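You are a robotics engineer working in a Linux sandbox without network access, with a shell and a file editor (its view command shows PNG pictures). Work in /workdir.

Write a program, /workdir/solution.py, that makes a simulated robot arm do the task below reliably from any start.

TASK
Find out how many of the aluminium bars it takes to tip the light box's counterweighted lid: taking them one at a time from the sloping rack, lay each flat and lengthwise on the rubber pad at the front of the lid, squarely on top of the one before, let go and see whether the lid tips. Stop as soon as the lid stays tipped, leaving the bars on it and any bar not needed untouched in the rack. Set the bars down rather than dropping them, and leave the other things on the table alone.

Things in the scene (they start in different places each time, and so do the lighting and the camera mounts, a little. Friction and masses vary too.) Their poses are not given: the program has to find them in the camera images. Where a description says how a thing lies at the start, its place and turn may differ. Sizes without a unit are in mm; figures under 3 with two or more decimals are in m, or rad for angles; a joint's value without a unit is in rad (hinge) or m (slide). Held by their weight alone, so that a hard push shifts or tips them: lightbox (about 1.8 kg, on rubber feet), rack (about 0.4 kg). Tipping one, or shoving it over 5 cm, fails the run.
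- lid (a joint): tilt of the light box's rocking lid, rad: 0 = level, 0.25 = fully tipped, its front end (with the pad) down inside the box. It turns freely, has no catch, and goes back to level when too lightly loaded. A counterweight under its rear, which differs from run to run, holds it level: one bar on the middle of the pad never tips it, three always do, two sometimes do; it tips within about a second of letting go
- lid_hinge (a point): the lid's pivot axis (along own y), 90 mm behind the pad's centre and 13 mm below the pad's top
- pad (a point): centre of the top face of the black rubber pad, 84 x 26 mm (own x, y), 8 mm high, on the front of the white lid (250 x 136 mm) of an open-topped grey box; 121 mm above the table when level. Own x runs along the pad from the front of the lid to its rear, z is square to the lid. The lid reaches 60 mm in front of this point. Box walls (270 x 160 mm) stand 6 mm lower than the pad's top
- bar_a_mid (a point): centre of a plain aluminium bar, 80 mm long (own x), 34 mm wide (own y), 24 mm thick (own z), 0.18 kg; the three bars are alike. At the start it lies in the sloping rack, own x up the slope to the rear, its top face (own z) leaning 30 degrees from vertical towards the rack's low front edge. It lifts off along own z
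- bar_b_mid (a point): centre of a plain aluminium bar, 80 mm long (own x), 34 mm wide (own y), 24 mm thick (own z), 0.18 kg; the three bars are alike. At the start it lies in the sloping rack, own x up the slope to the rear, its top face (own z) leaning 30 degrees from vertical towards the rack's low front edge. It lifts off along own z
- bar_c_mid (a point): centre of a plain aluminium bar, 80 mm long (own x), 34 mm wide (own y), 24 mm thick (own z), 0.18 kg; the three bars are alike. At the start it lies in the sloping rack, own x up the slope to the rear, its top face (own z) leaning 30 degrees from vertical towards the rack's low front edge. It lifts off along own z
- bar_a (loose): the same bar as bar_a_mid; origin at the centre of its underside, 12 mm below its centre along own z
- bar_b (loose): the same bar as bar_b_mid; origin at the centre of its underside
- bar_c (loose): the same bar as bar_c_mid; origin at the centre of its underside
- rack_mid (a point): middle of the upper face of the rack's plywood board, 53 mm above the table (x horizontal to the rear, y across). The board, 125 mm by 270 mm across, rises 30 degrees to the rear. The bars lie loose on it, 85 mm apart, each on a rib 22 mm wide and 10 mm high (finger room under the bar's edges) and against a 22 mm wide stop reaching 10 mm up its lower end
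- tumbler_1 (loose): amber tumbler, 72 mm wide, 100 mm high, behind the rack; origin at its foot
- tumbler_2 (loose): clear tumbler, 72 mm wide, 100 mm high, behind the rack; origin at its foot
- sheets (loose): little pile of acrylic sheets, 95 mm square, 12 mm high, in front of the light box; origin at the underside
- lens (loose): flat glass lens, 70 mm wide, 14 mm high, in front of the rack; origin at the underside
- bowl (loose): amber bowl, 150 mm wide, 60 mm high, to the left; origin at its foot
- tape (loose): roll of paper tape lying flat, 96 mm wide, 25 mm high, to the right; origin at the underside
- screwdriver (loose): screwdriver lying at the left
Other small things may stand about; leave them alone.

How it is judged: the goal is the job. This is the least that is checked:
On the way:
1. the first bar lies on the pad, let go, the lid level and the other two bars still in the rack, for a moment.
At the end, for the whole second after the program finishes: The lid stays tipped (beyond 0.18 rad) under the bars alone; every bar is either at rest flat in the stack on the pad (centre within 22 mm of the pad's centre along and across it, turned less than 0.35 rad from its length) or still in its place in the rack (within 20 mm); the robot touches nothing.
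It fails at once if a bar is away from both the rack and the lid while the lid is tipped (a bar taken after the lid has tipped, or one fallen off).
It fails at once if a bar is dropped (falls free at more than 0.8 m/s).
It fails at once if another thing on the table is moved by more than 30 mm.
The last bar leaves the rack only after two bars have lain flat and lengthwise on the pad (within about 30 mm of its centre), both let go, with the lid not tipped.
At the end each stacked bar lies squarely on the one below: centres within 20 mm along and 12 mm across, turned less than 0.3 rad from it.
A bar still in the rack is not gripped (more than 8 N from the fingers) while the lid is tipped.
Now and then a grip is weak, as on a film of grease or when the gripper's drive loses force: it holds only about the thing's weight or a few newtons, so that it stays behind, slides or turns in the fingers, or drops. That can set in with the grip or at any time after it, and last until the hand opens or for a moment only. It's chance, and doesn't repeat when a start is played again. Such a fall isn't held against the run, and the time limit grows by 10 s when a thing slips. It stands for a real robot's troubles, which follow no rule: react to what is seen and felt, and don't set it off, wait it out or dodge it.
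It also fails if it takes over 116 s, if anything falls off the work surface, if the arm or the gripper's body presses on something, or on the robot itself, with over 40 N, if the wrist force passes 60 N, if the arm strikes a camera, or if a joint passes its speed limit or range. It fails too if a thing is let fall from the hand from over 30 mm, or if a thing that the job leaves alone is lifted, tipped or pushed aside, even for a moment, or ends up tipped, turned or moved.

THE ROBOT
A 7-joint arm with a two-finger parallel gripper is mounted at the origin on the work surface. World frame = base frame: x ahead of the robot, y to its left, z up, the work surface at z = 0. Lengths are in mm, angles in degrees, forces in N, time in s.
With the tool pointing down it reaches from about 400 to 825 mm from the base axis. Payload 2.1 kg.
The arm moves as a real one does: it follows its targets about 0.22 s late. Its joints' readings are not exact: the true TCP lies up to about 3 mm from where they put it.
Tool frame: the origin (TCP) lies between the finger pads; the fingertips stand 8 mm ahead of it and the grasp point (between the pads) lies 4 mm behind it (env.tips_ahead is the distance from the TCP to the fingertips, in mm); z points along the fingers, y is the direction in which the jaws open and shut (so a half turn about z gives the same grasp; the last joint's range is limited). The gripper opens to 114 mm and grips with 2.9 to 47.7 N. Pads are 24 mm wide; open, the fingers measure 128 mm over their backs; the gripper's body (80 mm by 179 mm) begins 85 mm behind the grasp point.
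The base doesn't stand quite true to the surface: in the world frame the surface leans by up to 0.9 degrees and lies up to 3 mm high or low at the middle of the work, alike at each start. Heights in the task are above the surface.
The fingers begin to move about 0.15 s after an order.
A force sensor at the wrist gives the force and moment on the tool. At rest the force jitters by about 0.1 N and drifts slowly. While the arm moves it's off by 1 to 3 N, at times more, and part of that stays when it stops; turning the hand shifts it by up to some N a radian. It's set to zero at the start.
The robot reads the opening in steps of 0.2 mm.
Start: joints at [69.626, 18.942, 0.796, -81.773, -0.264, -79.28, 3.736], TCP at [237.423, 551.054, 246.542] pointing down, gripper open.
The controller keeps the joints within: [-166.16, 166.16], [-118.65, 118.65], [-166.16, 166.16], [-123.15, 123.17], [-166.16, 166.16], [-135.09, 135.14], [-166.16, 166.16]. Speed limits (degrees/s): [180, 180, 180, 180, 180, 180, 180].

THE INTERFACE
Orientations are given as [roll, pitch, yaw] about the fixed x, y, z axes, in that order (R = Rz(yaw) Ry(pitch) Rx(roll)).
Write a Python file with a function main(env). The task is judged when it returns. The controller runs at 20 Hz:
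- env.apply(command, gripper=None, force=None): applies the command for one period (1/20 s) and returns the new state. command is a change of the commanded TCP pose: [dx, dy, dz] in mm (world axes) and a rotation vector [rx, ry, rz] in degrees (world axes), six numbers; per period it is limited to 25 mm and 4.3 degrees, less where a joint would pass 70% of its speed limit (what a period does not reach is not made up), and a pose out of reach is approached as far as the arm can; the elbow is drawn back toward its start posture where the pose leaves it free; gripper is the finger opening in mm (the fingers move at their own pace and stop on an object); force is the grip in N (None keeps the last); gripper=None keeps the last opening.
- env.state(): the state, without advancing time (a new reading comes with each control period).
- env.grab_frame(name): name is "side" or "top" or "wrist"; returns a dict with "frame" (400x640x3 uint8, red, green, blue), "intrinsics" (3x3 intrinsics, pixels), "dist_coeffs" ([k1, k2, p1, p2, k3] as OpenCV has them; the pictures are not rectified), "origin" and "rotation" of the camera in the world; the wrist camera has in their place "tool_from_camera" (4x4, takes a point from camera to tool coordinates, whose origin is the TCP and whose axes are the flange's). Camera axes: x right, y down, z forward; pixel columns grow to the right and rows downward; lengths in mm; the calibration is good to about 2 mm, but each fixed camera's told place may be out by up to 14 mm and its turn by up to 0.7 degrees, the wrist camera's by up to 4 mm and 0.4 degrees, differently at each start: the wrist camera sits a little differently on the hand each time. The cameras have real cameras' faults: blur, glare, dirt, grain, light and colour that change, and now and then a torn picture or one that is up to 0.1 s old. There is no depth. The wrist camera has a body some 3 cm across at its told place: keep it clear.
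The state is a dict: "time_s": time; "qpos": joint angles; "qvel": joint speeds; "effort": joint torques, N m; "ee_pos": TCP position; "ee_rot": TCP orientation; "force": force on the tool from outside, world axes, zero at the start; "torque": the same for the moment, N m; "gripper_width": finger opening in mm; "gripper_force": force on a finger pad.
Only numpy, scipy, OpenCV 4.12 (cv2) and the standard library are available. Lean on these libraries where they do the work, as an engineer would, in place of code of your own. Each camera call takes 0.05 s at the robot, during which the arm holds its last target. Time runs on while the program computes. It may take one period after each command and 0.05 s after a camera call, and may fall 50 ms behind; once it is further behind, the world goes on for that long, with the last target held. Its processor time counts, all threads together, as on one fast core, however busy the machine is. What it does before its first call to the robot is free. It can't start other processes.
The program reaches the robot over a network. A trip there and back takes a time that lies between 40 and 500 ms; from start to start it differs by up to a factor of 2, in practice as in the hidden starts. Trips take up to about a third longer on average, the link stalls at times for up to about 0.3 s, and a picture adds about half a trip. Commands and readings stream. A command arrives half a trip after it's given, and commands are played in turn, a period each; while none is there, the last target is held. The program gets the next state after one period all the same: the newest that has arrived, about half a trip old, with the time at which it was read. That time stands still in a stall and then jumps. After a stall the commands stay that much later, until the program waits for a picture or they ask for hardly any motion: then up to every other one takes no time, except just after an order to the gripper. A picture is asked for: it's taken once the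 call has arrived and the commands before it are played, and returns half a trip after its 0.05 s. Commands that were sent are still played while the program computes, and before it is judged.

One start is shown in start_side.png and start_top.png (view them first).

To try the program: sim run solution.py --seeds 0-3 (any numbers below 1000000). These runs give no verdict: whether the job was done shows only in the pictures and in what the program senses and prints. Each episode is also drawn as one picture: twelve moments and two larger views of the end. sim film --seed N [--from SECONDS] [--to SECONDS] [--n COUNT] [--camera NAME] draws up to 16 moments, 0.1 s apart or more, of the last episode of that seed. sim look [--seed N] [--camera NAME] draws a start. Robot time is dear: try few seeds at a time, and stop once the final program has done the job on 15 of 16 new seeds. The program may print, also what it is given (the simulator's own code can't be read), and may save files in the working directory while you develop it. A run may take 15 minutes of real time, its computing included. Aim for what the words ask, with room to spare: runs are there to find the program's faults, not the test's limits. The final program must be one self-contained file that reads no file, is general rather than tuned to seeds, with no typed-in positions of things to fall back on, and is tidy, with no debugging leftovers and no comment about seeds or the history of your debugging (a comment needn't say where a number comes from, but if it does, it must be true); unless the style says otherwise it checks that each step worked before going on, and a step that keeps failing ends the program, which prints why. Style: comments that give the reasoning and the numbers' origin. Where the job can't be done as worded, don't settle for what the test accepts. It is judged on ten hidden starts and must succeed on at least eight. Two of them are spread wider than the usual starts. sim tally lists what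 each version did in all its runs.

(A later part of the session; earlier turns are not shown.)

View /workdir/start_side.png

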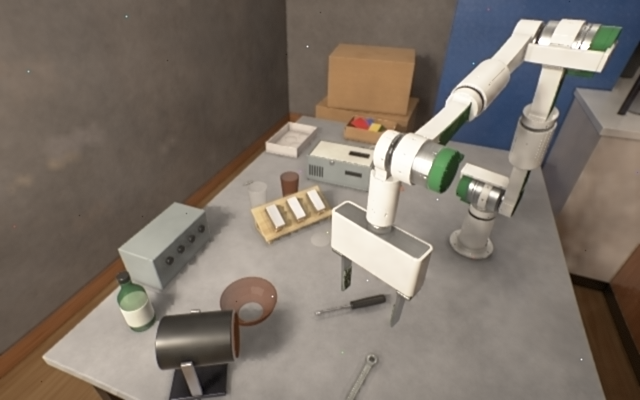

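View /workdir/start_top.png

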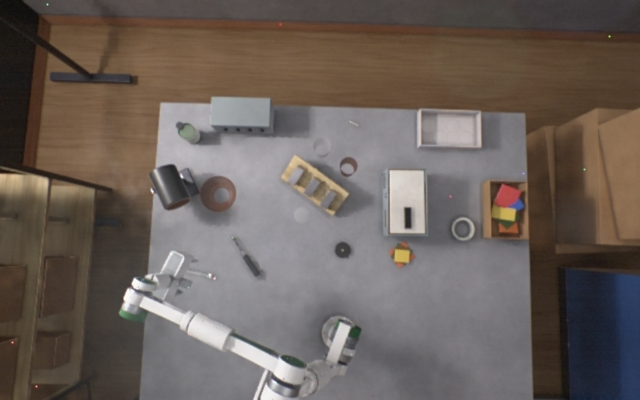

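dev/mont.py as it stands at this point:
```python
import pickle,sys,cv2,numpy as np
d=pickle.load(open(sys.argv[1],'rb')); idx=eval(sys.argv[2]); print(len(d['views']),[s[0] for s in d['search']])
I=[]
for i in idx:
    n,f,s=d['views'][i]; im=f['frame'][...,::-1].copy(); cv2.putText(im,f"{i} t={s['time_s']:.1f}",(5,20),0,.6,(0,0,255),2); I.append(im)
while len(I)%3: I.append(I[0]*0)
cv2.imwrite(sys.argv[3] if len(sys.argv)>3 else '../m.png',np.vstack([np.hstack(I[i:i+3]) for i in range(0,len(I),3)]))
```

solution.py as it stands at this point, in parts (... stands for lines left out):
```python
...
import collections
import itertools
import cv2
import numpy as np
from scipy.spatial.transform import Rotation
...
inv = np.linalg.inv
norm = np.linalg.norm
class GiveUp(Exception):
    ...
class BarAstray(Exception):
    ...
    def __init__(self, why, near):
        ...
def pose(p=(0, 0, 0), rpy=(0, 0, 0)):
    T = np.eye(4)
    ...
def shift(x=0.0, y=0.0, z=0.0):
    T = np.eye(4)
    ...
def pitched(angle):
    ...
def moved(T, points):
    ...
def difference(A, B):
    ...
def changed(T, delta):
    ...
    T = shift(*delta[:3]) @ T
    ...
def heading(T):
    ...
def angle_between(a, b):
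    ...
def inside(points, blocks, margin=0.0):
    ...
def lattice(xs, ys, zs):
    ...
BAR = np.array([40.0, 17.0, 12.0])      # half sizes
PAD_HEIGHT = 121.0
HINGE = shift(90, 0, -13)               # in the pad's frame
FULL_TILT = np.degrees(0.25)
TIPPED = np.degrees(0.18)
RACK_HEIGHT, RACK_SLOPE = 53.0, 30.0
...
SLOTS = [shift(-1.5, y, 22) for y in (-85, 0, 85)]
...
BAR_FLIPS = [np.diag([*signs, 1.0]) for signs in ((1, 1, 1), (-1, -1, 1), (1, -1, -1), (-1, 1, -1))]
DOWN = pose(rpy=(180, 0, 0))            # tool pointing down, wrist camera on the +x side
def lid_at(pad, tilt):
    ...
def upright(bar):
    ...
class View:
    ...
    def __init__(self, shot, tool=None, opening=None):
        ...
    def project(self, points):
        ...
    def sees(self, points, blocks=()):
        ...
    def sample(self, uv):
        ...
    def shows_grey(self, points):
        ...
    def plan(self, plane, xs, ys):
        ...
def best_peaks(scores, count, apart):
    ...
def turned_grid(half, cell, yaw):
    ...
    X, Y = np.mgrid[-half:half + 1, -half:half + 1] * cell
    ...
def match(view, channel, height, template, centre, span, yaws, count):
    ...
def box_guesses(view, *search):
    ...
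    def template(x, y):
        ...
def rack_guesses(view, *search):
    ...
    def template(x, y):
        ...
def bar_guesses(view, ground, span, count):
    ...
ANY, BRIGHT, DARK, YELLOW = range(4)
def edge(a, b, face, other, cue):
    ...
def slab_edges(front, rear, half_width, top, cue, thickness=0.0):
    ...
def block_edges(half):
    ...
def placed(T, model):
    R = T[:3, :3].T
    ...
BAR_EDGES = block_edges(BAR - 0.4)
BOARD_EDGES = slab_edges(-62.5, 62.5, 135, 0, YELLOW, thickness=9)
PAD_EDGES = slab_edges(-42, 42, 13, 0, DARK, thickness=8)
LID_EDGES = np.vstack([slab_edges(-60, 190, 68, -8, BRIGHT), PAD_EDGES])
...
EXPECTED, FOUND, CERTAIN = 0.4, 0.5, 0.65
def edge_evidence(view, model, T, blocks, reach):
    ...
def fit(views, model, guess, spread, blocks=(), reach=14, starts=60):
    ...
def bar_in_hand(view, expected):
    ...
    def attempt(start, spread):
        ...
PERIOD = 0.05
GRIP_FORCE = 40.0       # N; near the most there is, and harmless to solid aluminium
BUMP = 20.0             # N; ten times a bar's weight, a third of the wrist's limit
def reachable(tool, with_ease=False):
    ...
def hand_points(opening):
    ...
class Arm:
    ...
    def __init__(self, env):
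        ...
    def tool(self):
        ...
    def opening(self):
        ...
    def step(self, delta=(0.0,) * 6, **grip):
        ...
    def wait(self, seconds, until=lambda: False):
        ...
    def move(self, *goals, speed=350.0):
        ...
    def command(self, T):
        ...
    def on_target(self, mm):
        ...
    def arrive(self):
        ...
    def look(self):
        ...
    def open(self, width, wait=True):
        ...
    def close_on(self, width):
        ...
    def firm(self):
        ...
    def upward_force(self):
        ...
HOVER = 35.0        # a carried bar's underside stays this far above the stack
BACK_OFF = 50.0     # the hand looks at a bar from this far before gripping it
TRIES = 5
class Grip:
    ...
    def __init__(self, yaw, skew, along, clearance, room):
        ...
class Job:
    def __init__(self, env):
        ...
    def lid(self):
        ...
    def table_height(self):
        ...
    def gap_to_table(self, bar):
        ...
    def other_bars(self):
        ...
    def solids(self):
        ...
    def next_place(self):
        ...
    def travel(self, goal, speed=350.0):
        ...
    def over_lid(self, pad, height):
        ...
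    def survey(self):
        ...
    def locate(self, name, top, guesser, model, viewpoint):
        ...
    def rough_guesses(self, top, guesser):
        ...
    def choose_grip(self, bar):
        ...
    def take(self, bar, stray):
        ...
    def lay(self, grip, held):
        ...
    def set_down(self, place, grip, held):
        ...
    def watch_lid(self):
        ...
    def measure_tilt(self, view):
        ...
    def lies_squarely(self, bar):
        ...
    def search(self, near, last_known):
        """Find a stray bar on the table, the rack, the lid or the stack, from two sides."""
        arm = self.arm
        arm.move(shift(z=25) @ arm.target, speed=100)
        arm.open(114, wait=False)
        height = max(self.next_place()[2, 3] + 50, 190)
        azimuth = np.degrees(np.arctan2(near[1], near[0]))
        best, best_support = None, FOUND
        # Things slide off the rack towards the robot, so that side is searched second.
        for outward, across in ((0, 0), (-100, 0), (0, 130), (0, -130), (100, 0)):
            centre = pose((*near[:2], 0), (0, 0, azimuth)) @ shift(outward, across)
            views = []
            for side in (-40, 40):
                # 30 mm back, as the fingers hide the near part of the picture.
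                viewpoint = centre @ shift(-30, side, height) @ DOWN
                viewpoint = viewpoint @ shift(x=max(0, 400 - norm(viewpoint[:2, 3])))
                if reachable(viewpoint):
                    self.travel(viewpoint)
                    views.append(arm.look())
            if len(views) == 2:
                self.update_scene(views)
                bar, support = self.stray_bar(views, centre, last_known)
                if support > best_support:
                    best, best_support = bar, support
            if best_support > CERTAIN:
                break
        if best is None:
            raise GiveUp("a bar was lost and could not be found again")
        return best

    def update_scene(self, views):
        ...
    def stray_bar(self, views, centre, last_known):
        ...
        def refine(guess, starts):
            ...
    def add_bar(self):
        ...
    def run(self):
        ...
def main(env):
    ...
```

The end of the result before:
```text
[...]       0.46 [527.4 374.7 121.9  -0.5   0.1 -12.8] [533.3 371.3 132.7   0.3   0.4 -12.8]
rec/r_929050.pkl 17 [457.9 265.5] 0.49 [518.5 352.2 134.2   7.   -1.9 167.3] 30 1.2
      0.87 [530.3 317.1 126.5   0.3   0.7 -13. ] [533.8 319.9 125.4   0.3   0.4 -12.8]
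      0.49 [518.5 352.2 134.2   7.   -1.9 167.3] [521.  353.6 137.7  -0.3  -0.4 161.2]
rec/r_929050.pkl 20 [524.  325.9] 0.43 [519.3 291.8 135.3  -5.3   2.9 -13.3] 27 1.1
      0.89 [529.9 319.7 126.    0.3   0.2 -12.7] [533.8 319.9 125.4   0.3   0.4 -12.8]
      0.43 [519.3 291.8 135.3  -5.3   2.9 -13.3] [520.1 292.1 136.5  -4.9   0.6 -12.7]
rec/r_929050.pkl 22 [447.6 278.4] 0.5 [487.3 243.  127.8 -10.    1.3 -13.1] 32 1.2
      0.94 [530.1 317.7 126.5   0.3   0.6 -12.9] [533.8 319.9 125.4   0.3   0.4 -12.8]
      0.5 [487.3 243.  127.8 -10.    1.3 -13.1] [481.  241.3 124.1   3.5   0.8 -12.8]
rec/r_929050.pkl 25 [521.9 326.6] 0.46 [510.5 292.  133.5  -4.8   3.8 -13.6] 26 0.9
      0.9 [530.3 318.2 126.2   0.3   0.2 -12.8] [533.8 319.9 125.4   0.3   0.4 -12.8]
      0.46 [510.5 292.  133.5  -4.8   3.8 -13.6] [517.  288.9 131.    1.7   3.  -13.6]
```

```bash
cd /workdir; python3 - <<'E'
s=open('solution.py').read()
def R(a,b):
    global s
    assert s.count(a)==1,(s.count(a),a); s=s.replace(a,b)
R("        best, best_support = None, FOUND\n","        best, best_support = None, 0.55     # the box's rim and shadows can reach 0.5\n")
open('solution.py','w').write(s)
E
cat > dev/f2.py <<'E'
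# bar 1: gripped far off centre and loosely during the carry, so it turns; bar 2: the same before the lift; 
_cg=Job.choose_grip; _lay=Job.lay; _N=[0]; _done=set()
def cg(self,bar):
    b,g=_cg(self,bar); _N[0]+=1
    if _N[0] in(1,2): g.tool=shift(x=22 if _N[0]==1 else -22)@g.tool
    return b,g
Job.choose_grip=cg
_T=dict(t=0)
def FAULT(LOG,k):
    if not JOB or not JOB[0].arm.gripped: _T['t']=0; return k
    _T['t']+=1
    t0={1:45,2:14}.get(_N[0])
    if t0 and _T['t']==t0: print(now(),'LOOSE'); return dict(force=2.9,gripper=0)
    if t0 and _T['t']==t0+6: return dict(force=40,gripper=0)
    return k
E
cat > dev/f3.py <<'E'
_lay=Job.lay; _N=[0]
def lay(self,g,h):
    _N[0]+=1
    if _N[0]>1: return _lay(self,g,h)
    a=self.arm; mid=(self.pad[:3,3]+self.rack[:3,3])/2; T=pose((mid[0]+10,mid[1],200))@DOWN
    self.travel(T); a.move(pose((mid[0]+10,mid[1],105),(68,0,0))@DOWN); a.arrive(); a.open(100); a.wait(.5); a.move(T); raise BarAstray('test',T)
Job.lay=lay
E
cat solution.py dev/wrap.py dev/f2.py > dev/d.py; sim run dev/d.py --seeds 21;cat solution.py dev/wrap.py dev/f3.py > dev/d.py; sim run dev/d.py --seeds 18
```

```text
seed 21: ran (39.73 s, 0.05 s of it while the program computed)
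  peaks (forces smoothed over 0.04 s; joint_speed as a share of its limit): {'wrist_N': 10.75, 'joint_speed': 0.32}
  printed:
    4.8 locate 0.98 [489.1 307.6 123.8  -0.1   0.3 -11.4]
    8.2 locate 0.87 [ 563.8 -198.2   54.3    0.1  -29.9    2.1]
    8.2 survey 0.84 [ 0.5 -1.9 -0.7 -0.  -0.   0.1]
    8.2 survey 0.83 [ 0.8 -1.9 -0.3  0.  -0.   0.3]
    8.2 survey 0.81 [ 0.8 -2.3 -0.3  0.  -0.  -0.1]
    8.2  grip [ 0.2  0.   3.8  0.  15.   0. ] 66.0
    10.5 take 0.86 [ 0.5  1.1  1.  -0.  -0.3  0.2]
    14.3  held [ 0.4 -0.7 -1.   0.   0.5 -0.2]
    15.3 LOOSE
    23.7  held [ 8.1 -0.1  9.5 -0.  26.8  0.1]
    23.7 lay 0.03 [ 0.1 -0.  -0.  -0.  -0.   0. ]
       Fz -1.9;   Fz 2.0;33.1  tilt None
    34.1  tilt None
    35.1  tilt None
    36.2  tilt None
    37.2  tilt None
    38.2  tilt None
    Stopped: the lid's tilt could not be made out.
    qmax [ 70.  45.  16. 109.  18. 108.  43.]
    /workdir/dev/rec/r_875586.pkl
seed 21 drawn, picture: /workdir/pics/film_14_21.png
1 run
seed 18: ran (66.07 s, 0.44 s of it while the program computed)
  peaks (forces smoothed over 0.04 s; joint_speed as a share of its limit): {'wrist_N': 26.38, 'joint_speed': 0.94}
  printed:
    6.6 locate 0.98 [ 510.9 -304.4  125.7    0.1    0.3  -11.9]
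    10.0 locate 0.83 [566.5 265.2  55.5  -0.3 -30.   -8.4]
    10.0 survey 0.59 [ 0.9 -2.2 -0.5  0.  -0.   0. ]
    10.0 survey 0.74 [ 0.9  2.4 -0.2  0.  -0.   0.4]
    10.0 survey 0.88 [ 0.7  1.6 -0.6  0.  -0.  -0.1]
    10.0  grip [ 0.2  0.   3.8  0.  15.   0. ] 66.0
    12.3 take 0.68 [0.3 0.2 1.1 0.  0.3 0.4]
    15.8  held [ 0.5 -0.4 -1.4  0.   1.3  0.1]
    bar 1: test
    33.2  tilt None
    33.2  stray 0.94 [571.1  13.2  16.5  -0.8   1.2 173.5]
    33.2  grip [ 1.   0.   6.8  0.  15.   0. ] 52.0
    35.9 take 0.72 [-0.6 -0.  -3.5  1.4  0.7  0.1]
    39.9  held [ 1.4 -0.4  1.5 -0.   0.3  0.2]
    43.3  held [ 0.6  0.  -1.5 -0.   0.5  0.2]
    43.3 lay 0.97 [ 0.1 -3.  -1.2  0.   0.1  0.4]
       Fz -1.6;   Fz -0.4;47.4  tilt 0.0
    48.2  tilt 0.0
    48.2 add_bar 0.77 [-0.8 -0.2  0.   0.  -0.5  0.1]
    1 on the pad, lid at 0.00 rad
    48.2  grip [ 0.2  0.   3.8  0.  15.   0. ] 66.0
    52.1 take 0.69 [ 0.8  2.3  1.  -0.  -0.4 -0.7]
    55.5  held [ 1.1  0.3 -1.   0.   0.6 -0.1]
    59.5  held [ 0.5  0.   0.1 -0.   0.3 -0.2]
    59.5 lay 0.98 [ 0.2 -0.1 -0.4 -0.   0.1  0. ]
       Fz -1.8;   Fz 1.1;63.7  tilt 14.4
    64.6  tilt 14.3
    64.6 add_bar 0.61 [ 0.2  0.2  0.6  0.  -0.4 -1.1]
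    2 on the pad, lid at 0.25 rad
    It takes 2 bars to tip the lid.
    qmax [ 70.  42.  27. 110.  50.  95.  55.]
    /workdir/dev/rec/r_88724.pkl
seed 18 drawn, picture: /workdir/pics/film_15_18.png
1 run
```

```bash
cd /workdir/dev; python3 mont.py rec/r_875586.pkl "range(3,9)"; python3 -c "
import pickle,numpy as np
np.set_printoptions(precision=1,suppress=True,linewidth=200)
for s,c,k in pickle.load(open('rec/r_875586.pkl','rb'))['log'][::5]:
    if 14<s['time_s']<33: print(s['time_s'],s['ee_pos'],s['ee_rot'],np.array(c),s['force'],round(s['gripper_width'],1),round(s['gripper_force'],1),k)
print()
for s,c,k in pickle.load(open('rec/r_88724.pkl','rb'))['log']:
    if np.linalg.norm(s['force'])>10 or abs(s['qvel']).max()>110: print(s['time_s'],s['ee_pos'],s['ee_rot'],s['force'],s['qvel'].round())"
```

View /workdir/m.png

```text
13 []
14.3917 [ 566.2 -113.9  118.1] [179.9 -15.3   2.4] [0.  0.  3.6 0.  0.  0. ] [ 0.5 -0.4 -1.7] 33.7 40.0 {}
14.6583 [ 566.1 -113.8  118.5] [179.9 -15.2   2.4] [0. 0. 6. 0. 0. 0.] [ 0.4 -0.3 -2.1] 33.7 40.0 {}
14.8917 [ 566.3 -113.6  130.4] [179.9 -15.2   2.4] [-0.5  3.5  2.   0.   0.3 -0.1] [-0.2  0.4 -1.7] 33.7 40.0 {}
15.1583 [ 566.6 -114.1  158. ] [179.9 -15.3   2.3] [-1.4 10.1  0.   0.1  0.7 -0.3] [-0.  -0.4 -1.3] 33.7 40.0 {}
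15.3917 [ 563.2 -107.1  171.4] [179.8 -14.3   1.8] [-1.9 14.3  0.   0.1  1.1 -0.5] [-0.1 -2.  -1.5] 33.7 40.0 {}
15.65 [559.2 -58.7 174.5] [-179.6  -11.2    0.7] [-2.2 16.3  0.   0.1  1.2 -0.5] [ 0.8  0.5 -0.9] 33.9 2.9 {}
15.9083 [551.2   8.4 175.9] [-179.1   -6.4   -1.5] [-2.2 16.   0.   0.1  1.2 -0.5] [ 0.2  0.1 -1.6] 33.7 40.0 {}
16.15 [542.1  84.1 176.1] [-178.9   -0.9   -4. ] [-1.8 13.4  0.   0.1  1.  -0.4] [-0.4  0.4 -2. ] 33.7 40.0 {}
16.3917 [533.6 163.3 176.1] [-178.8    4.5   -6.5] [-1.2  8.5  0.   0.   0.6 -0.3] [ 0.4 -0.7 -1.5] 33.7 40.0 {}
16.6583 [526.5 228.1 176. ] [-179.8    9.6   -9.2] [-0.2  1.3  0.   0.   0.1 -0. ] [ 0.9 -4.1 -0.1] 33.7 40.0 {}
16.9083 [517.9 272.6 175.7] [179.4  13.4 -10.9] [0. 0. 0. 0. 0. 0.] [ 0.2 -6.3 -2.6] 33.7 40.0 {}
17.1583 [517.5 283.7 174.8] [178.9  14.6 -12.1] [0. 0. 0. 0. 0. 0.] [ 1.8 -8.5 -0.4] 33.7 40.0 {}
17.8167 [517.2 285.8 174.8] [178.8  14.8 -12.2] [0. 0. 0. 0. 0. 0.] [ 1.4 -8.7 -1.2] 33.7 40.0 {}
18.075 [517.  286.4 174.8] [178.8  14.8 -12.2] [0. 0. 0. 0. 0. 0.] [ 1.8 -8.9 -1.3] 33.7 40.0 {}
18.325 [517.1 286.4 174.8] [178.8  14.8 -12.2] [0. 0. 0. 0. 0. 0.] [ 1.8 -9.1 -1.3] 33.7 40.0 {}
18.575 [517.1 286.4 174.8] [178.8  14.8 -12.2] [0. 0. 0. 0. 0. 0.] [ 1.6 -9.1 -1.2] 33.7 40.0 {}
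18.8167 [517.1 286.4 174.8] [178.8  14.8 -12.2] [0. 0. 0. 0. 0. 0.] [ 1.8 -9.2 -1. ] 33.7 40.0 {}
19.0667 [517.1 286.4 174.8] [178.8  14.8 -12.2] [0. 0. 0. 0. 0. 0.] [ 1.5 -9.2 -1. ] 33.7 40.0 {}
19.325 [517.1 286.4 174.8] [178.8  14.8 -12.2] [0. 0. 0. 0. 0. 0.] [ 1.6 -9.4 -1.1] 33.7 40.0 {}
19.575 [517.1 286.4 174.8] [178.8  14.8 -12.2] [0. 0. 0. 0. 0. 0.] [ 1.7 -9.2 -1.3] 33.7 40.0 {}
19.8083 [517.1 286.4 174.8] [178.8  14.8 -12.2] [0. 0. 0. 0. 0. 0.] [ 1.7 -9.3 -1. ] 33.7 40.0 {}
20.0667 [517.1 286.4 174.8] [178.8  14.8 -12.2] [0. 0. 0. 0. 0. 0.] [ 1.7 -9.4 -1.1] 33.7 40.0 {}
20.3167 [517.1 286.4 174.8] [178.8  14.8 -12.2] [-1.2  2.7 -0.2  0.2  0.1  0. ] [ 1.6 -9.3 -1.2] 33.7 40.0 {}
20.575 [517.1 286.4 174.8] [178.8  14.8 -12.2] [-0.2  0.5 -0.   0.   0.   0. ] [ 1.7 -9.8 -1.1] 33.7 40.0 {}
20.8167 [515.6 292.2 174.5] [179.3  15.1 -12.1] [0. 0. 0. 0. 0. 0.] [ 3.3 -9.2 -0.4] 33.7 40.0 {}
21.0583 [513.6 298.6 174.2] [179.7  15.3 -11.9] [0. 0. 0. 0. 0. 0.] [ 3.7 -9.1 -0.1] 33.7 40.0 {}
21.325 [513.3 299.7 174.2] [179.8  15.4 -11.8] [0. 0. 0. 0. 0. 0.] [ 3.9 -9.3 -0.1] 33.7 40.0 {}
21.5667 [513.1 300.3 174.2] [179.8  15.4 -11.8] [0. 0. 0. 0. 0. 0.] [ 3.8 -9.7  0.2] 33.7 40.0 {}
21.8167 [512.3 301.2 174.1] [179.8  15.5 -11.7] [0. 0. 0. 0. 0. 0.] [ 2.8 -9.6 -0.5] 33.7 40.0 {}
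22.075 [512.2 301.4 174.1] [179.8  15.5 -11.7] [0. 0. 0. 0. 0. 0.] [ 3.1 -9.7  0.1] 33.7 40.0 {}
22.3167 [512.1 301.4 174.1] [179.8  15.5 -11.7] [0. 0. 0. 0. 0. 0.] [ 3.3 -9.7  0.3] 33.7 40.0 {}
22.5583 [512.1 301.4 174.1] [179.8  15.5 -11.7] [0. 0. 0. 0. 0. 0.] [ 3.2 -9.7  0.4] 33.7 40.0 {}
22.8167 [512.1 301.4 174.1] [179.8  15.5 -11.7] [0. 0. 0. 0. 0. 0.] [ 3.2 -9.7  0.1] 33.7 40.0 {}
23.075 [512.2 301.4 174.1] [179.8  15.5 -11.7] [0. 0. 0. 0. 0. 0.] [ 3.1 -9.9  0.3] 33.7 40.0 {}
23.725 [512.2 301.4 174.1] [179.8  15.5 -11.7] [0. 0. 0. 0. 0. 0.] [ 3.2 -9.7  0.1] 33.7 40.0 {}
24.0333 [512.2 301.4 174. ] [179.8  15.5 -11.7] [-0.3  0.1 -0.8  0.5  2.6  0. ] [ 3.1 -9.7  0.1] 33.7 40.0 {}
24.2917 [511.1 302.8 173.6] [179.9  17.1 -11.7] [-0.2  0.1 -0.7  0.5  2.5  0. ] [ 2.6 -8.6 -0.7] 33.7 40.0 {}
24.5167 [508.5 311.4 169.5] [-179.3   25.9  -11.8] [0. 0. 0. 0. 0. 0.] [-2.5  0.2 -0.9] 33.7 40.0 {}
24.7917 [503.6 321.4 163.3] [-178.7   38.8  -10.9] [0. 0. 0. 0. 0. 0.] [-0.2 -1.  -2.6] 33.7 40.0 {}
25.025 [502.4 320.1 163.9] [-178.5   42.6  -10.7] [0. 0. 0. 0. 0. 0.] [-0.4 -0.1 -1.8] 33.7 40.0 {}
25.275 [500.4 321.2 164.4] [-178.5   43.4  -10.5] [0. 0. 0. 0. 0. 0.] [-0.7 -0.8 -1.8] 33.7 40.0 {}
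25.5333 [500.5 320.9 164.5] [-178.5   43.6  -10.5] [0. 0. 0. 0. 0. 0.] [-0.4 -0.6 -1.6] 33.7 40.0 {}
25.7833 [501.1 320.2 164.6] [-178.5   43.6  -10.6] [0. 0. 0. 0. 0. 0.] [-0.5 -0.4 -1.8] 33.7 40.0 {}
26.0333 [501.2 320.1 164.7] [-178.5   43.6  -10.6] [0. 0. 0. 0. 0. 0.] [-0.5 -0.4 -1.8] 33.7 40.0 {}
26.2667 [500.6 319.9 164.1] [-178.6   43.7  -10.7] [0. 0. 0. 0. 0. 0.] [-0.5 -0.4 -1.9] 33.7 40.0 {}
26.5333 [500.4 319.9 163.7] [-178.6   43.7  -10.7] [0. 0. 0. 0. 0. 0.] [-0.6 -0.4 -1.9] 33.7 40.0 {}
26.7833 [500.4 319.9 163.5] [-178.6   43.7  -10.7] [0. 0. 0. 0. 0. 0.] [-0.5 -0.5 -1.8] 33.7 40.0 {}
27.0333 [500.4 319.9 163.4] [-178.6   43.7  -10.7] [ 0.4 -0.7  0.1 -0.1 -0.   0. ] [-0.7 -0.6 -2.1] 33.7 40.0 {}
27.275 [500.4 319.9 163.6] [-178.6   43.7  -10.7] [ 1.5 -2.8  0.4 -0.2 -0.2  0. ] [-0.7 -0.4 -1.8] 33.7 40.0 {}
27.5333 [501.7 316.6 164.1] [-179.    43.5  -10.9] [0. 0. 0. 0. 0. 0.] [-0.8 -0.2 -2.1] 33.7 40.0 {}
27.7667 [506.7 306.2 165.7] [-179.8   42.8  -11.4] [0. 0. 0. 0. 0. 0.] [-0.4 -0.4 -1.8] 33.7 40.0 {}
28.0333 [509.8 301.9 166.6] [179.9  42.5 -11.7] [0. 0. 0. 0. 0. 0.] [-0.7 -0.3 -1.9] 33.7 40.0 {}
28.2917 [509.3 302.7 166.7] [179.9  42.4 -11.5] [ 0.   0.  -1.5  0.   0.   0. ] [-0.2 -0.6 -1.4] 33.7 40.0 {}
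28.5417 [509.4 302.8 166.7] [179.9  42.4 -11.5] [ 0.   0.  -2.2  0.   0.  -0. ] [-0.7 -0.5 -1.9] 33.7 40.0 {}
28.7667 [510.9 303.4 164.8] [-179.8   42.1  -11.4] [ 0.   0.  -1.2  0.   0.  -0. ] [-0.4 -0.4 -1.6] 33.7 40.0 {}
29.025 [510.  303.  153.2] [-179.9   42.3  -11.4] [0. 0. 0. 0. 0. 0.] [-0.1 -0.6 -2.1] 33.7 40.0 {}
29.2917 [509.3 301.7 145.3] [180.   42.6 -11.5] [0. 0. 0. 0. 0. 0.] [-1.9 -2.1  0.9] 33.7 40.0 {}
29.5417 [509.7 301.  143.8] [179.9  42.6 -11.6] [0. 0. 0. 0. 0. 0.] [-1.3 -1.9  2.1] 33.7 40.0 {}
29.775 [509.6 301.  143.3] [179.8  42.6 -11.6] [0. 0. 0. 0. 0. 0.] [-1.  -2.1  1.8] 33.7 40.0 {}
30.0333 [509.5 301.2 142.8] [179.8  42.5 -11.6] [0. 0. 0. 0. 0. 0.] [-1.2 -2.8  2.1] 33.7 40.0 {}
30.2667 [509.5 301.3 142.6] [179.7  42.5 -11.7] [0. 0. 0. 0. 0. 0.] [-1.7 -3.6  1.9] 33.7 40.0 {}
30.5333 [509.5 301.3 142.4] [179.7  42.5 -11.7] [0. 0. 0. 0. 0. 0.] [-2.2 -4.5  2.1] 33.7 40.0 {}
30.7833 [511.8 303.9 140.7] [-179.8   42.   -11.7] [0. 0. 0. 0. 0. 0.] [-0.6 -3.4  1.5] 41.1 1.6 {}
31.0333 [508.4 308.2 141.9] [-179.6   42.4  -11.1] [0.  0.  0.8 0.  0.  0. ] [-0.7 -0.2  0.3] 65.3 0.0 {}
31.2917 [508.7 305.4 142.2] [-179.9   42.5  -11.3] [0.  0.  4.8 0.  0.  0. ] [-0.6 -0.5 -0. ] 66.0 0.0 {}
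31.5333 [507.5 303.3 144. ] [179.7  42.8 -11.5] [-1.2  0.3  1.6 -0.3 -1.6  0. ] [-0.6 -0.5 -0.8] 66.0 0.0 {}
31.7833 [509.6 301.5 164. ] [179.7  42.4 -11.8] [-2.2  0.5  1.5 -0.6 -2.9  0. ] [-0.3 -0.5  0.7] 66.0 0.0 {}
32.0167 [508.8 301.7 178.8] [-180.    37.3  -11.9] [-0.8  0.2  0.6 -0.2 -1.   0. ] [-0.2 -0.4  0.3] 66.0 0.0 {}
32.2917 [496.9 307.3 189.2] [180.   23.7 -11.6] [0. 0. 0. 0. 0. 0.] [-1.  -0.6 -0.7] 66.0 0.0 {}
32.5333 [488.3 313.9 194.5] [-179.5   16.7  -11. ] [0. 0. 0. 0. 0. 0.] [-0.5 -0.4 -0.2] 66.0 0.0 {}

19.625 [548.1 -25.9 107.4] [-118.3    0.4   -0.3] [ 0.4  0.7 11.3] [-16.  15.  15.  10.  23. -33.  26.]
19.675 [549.4 -22.  113.4] [-115.9    0.5   -0.2] [-3.3  2.9 25. ] [-15.  12.  23.   5.  13. -17.   3.]
19.725 [552.3 -18.3 116.2] [-114.5    0.7   -0.2] [-1.8  5.5 32.5] [-5.  8. 13.  5. -1. -9.  1.]
19.775 [554.9 -18.5 107.6] [-114.6   -0.5   -0. ] [ 7.3  7.  -3.8] [ -8.  16.  10.   0.  -7.   6. -29.]
```

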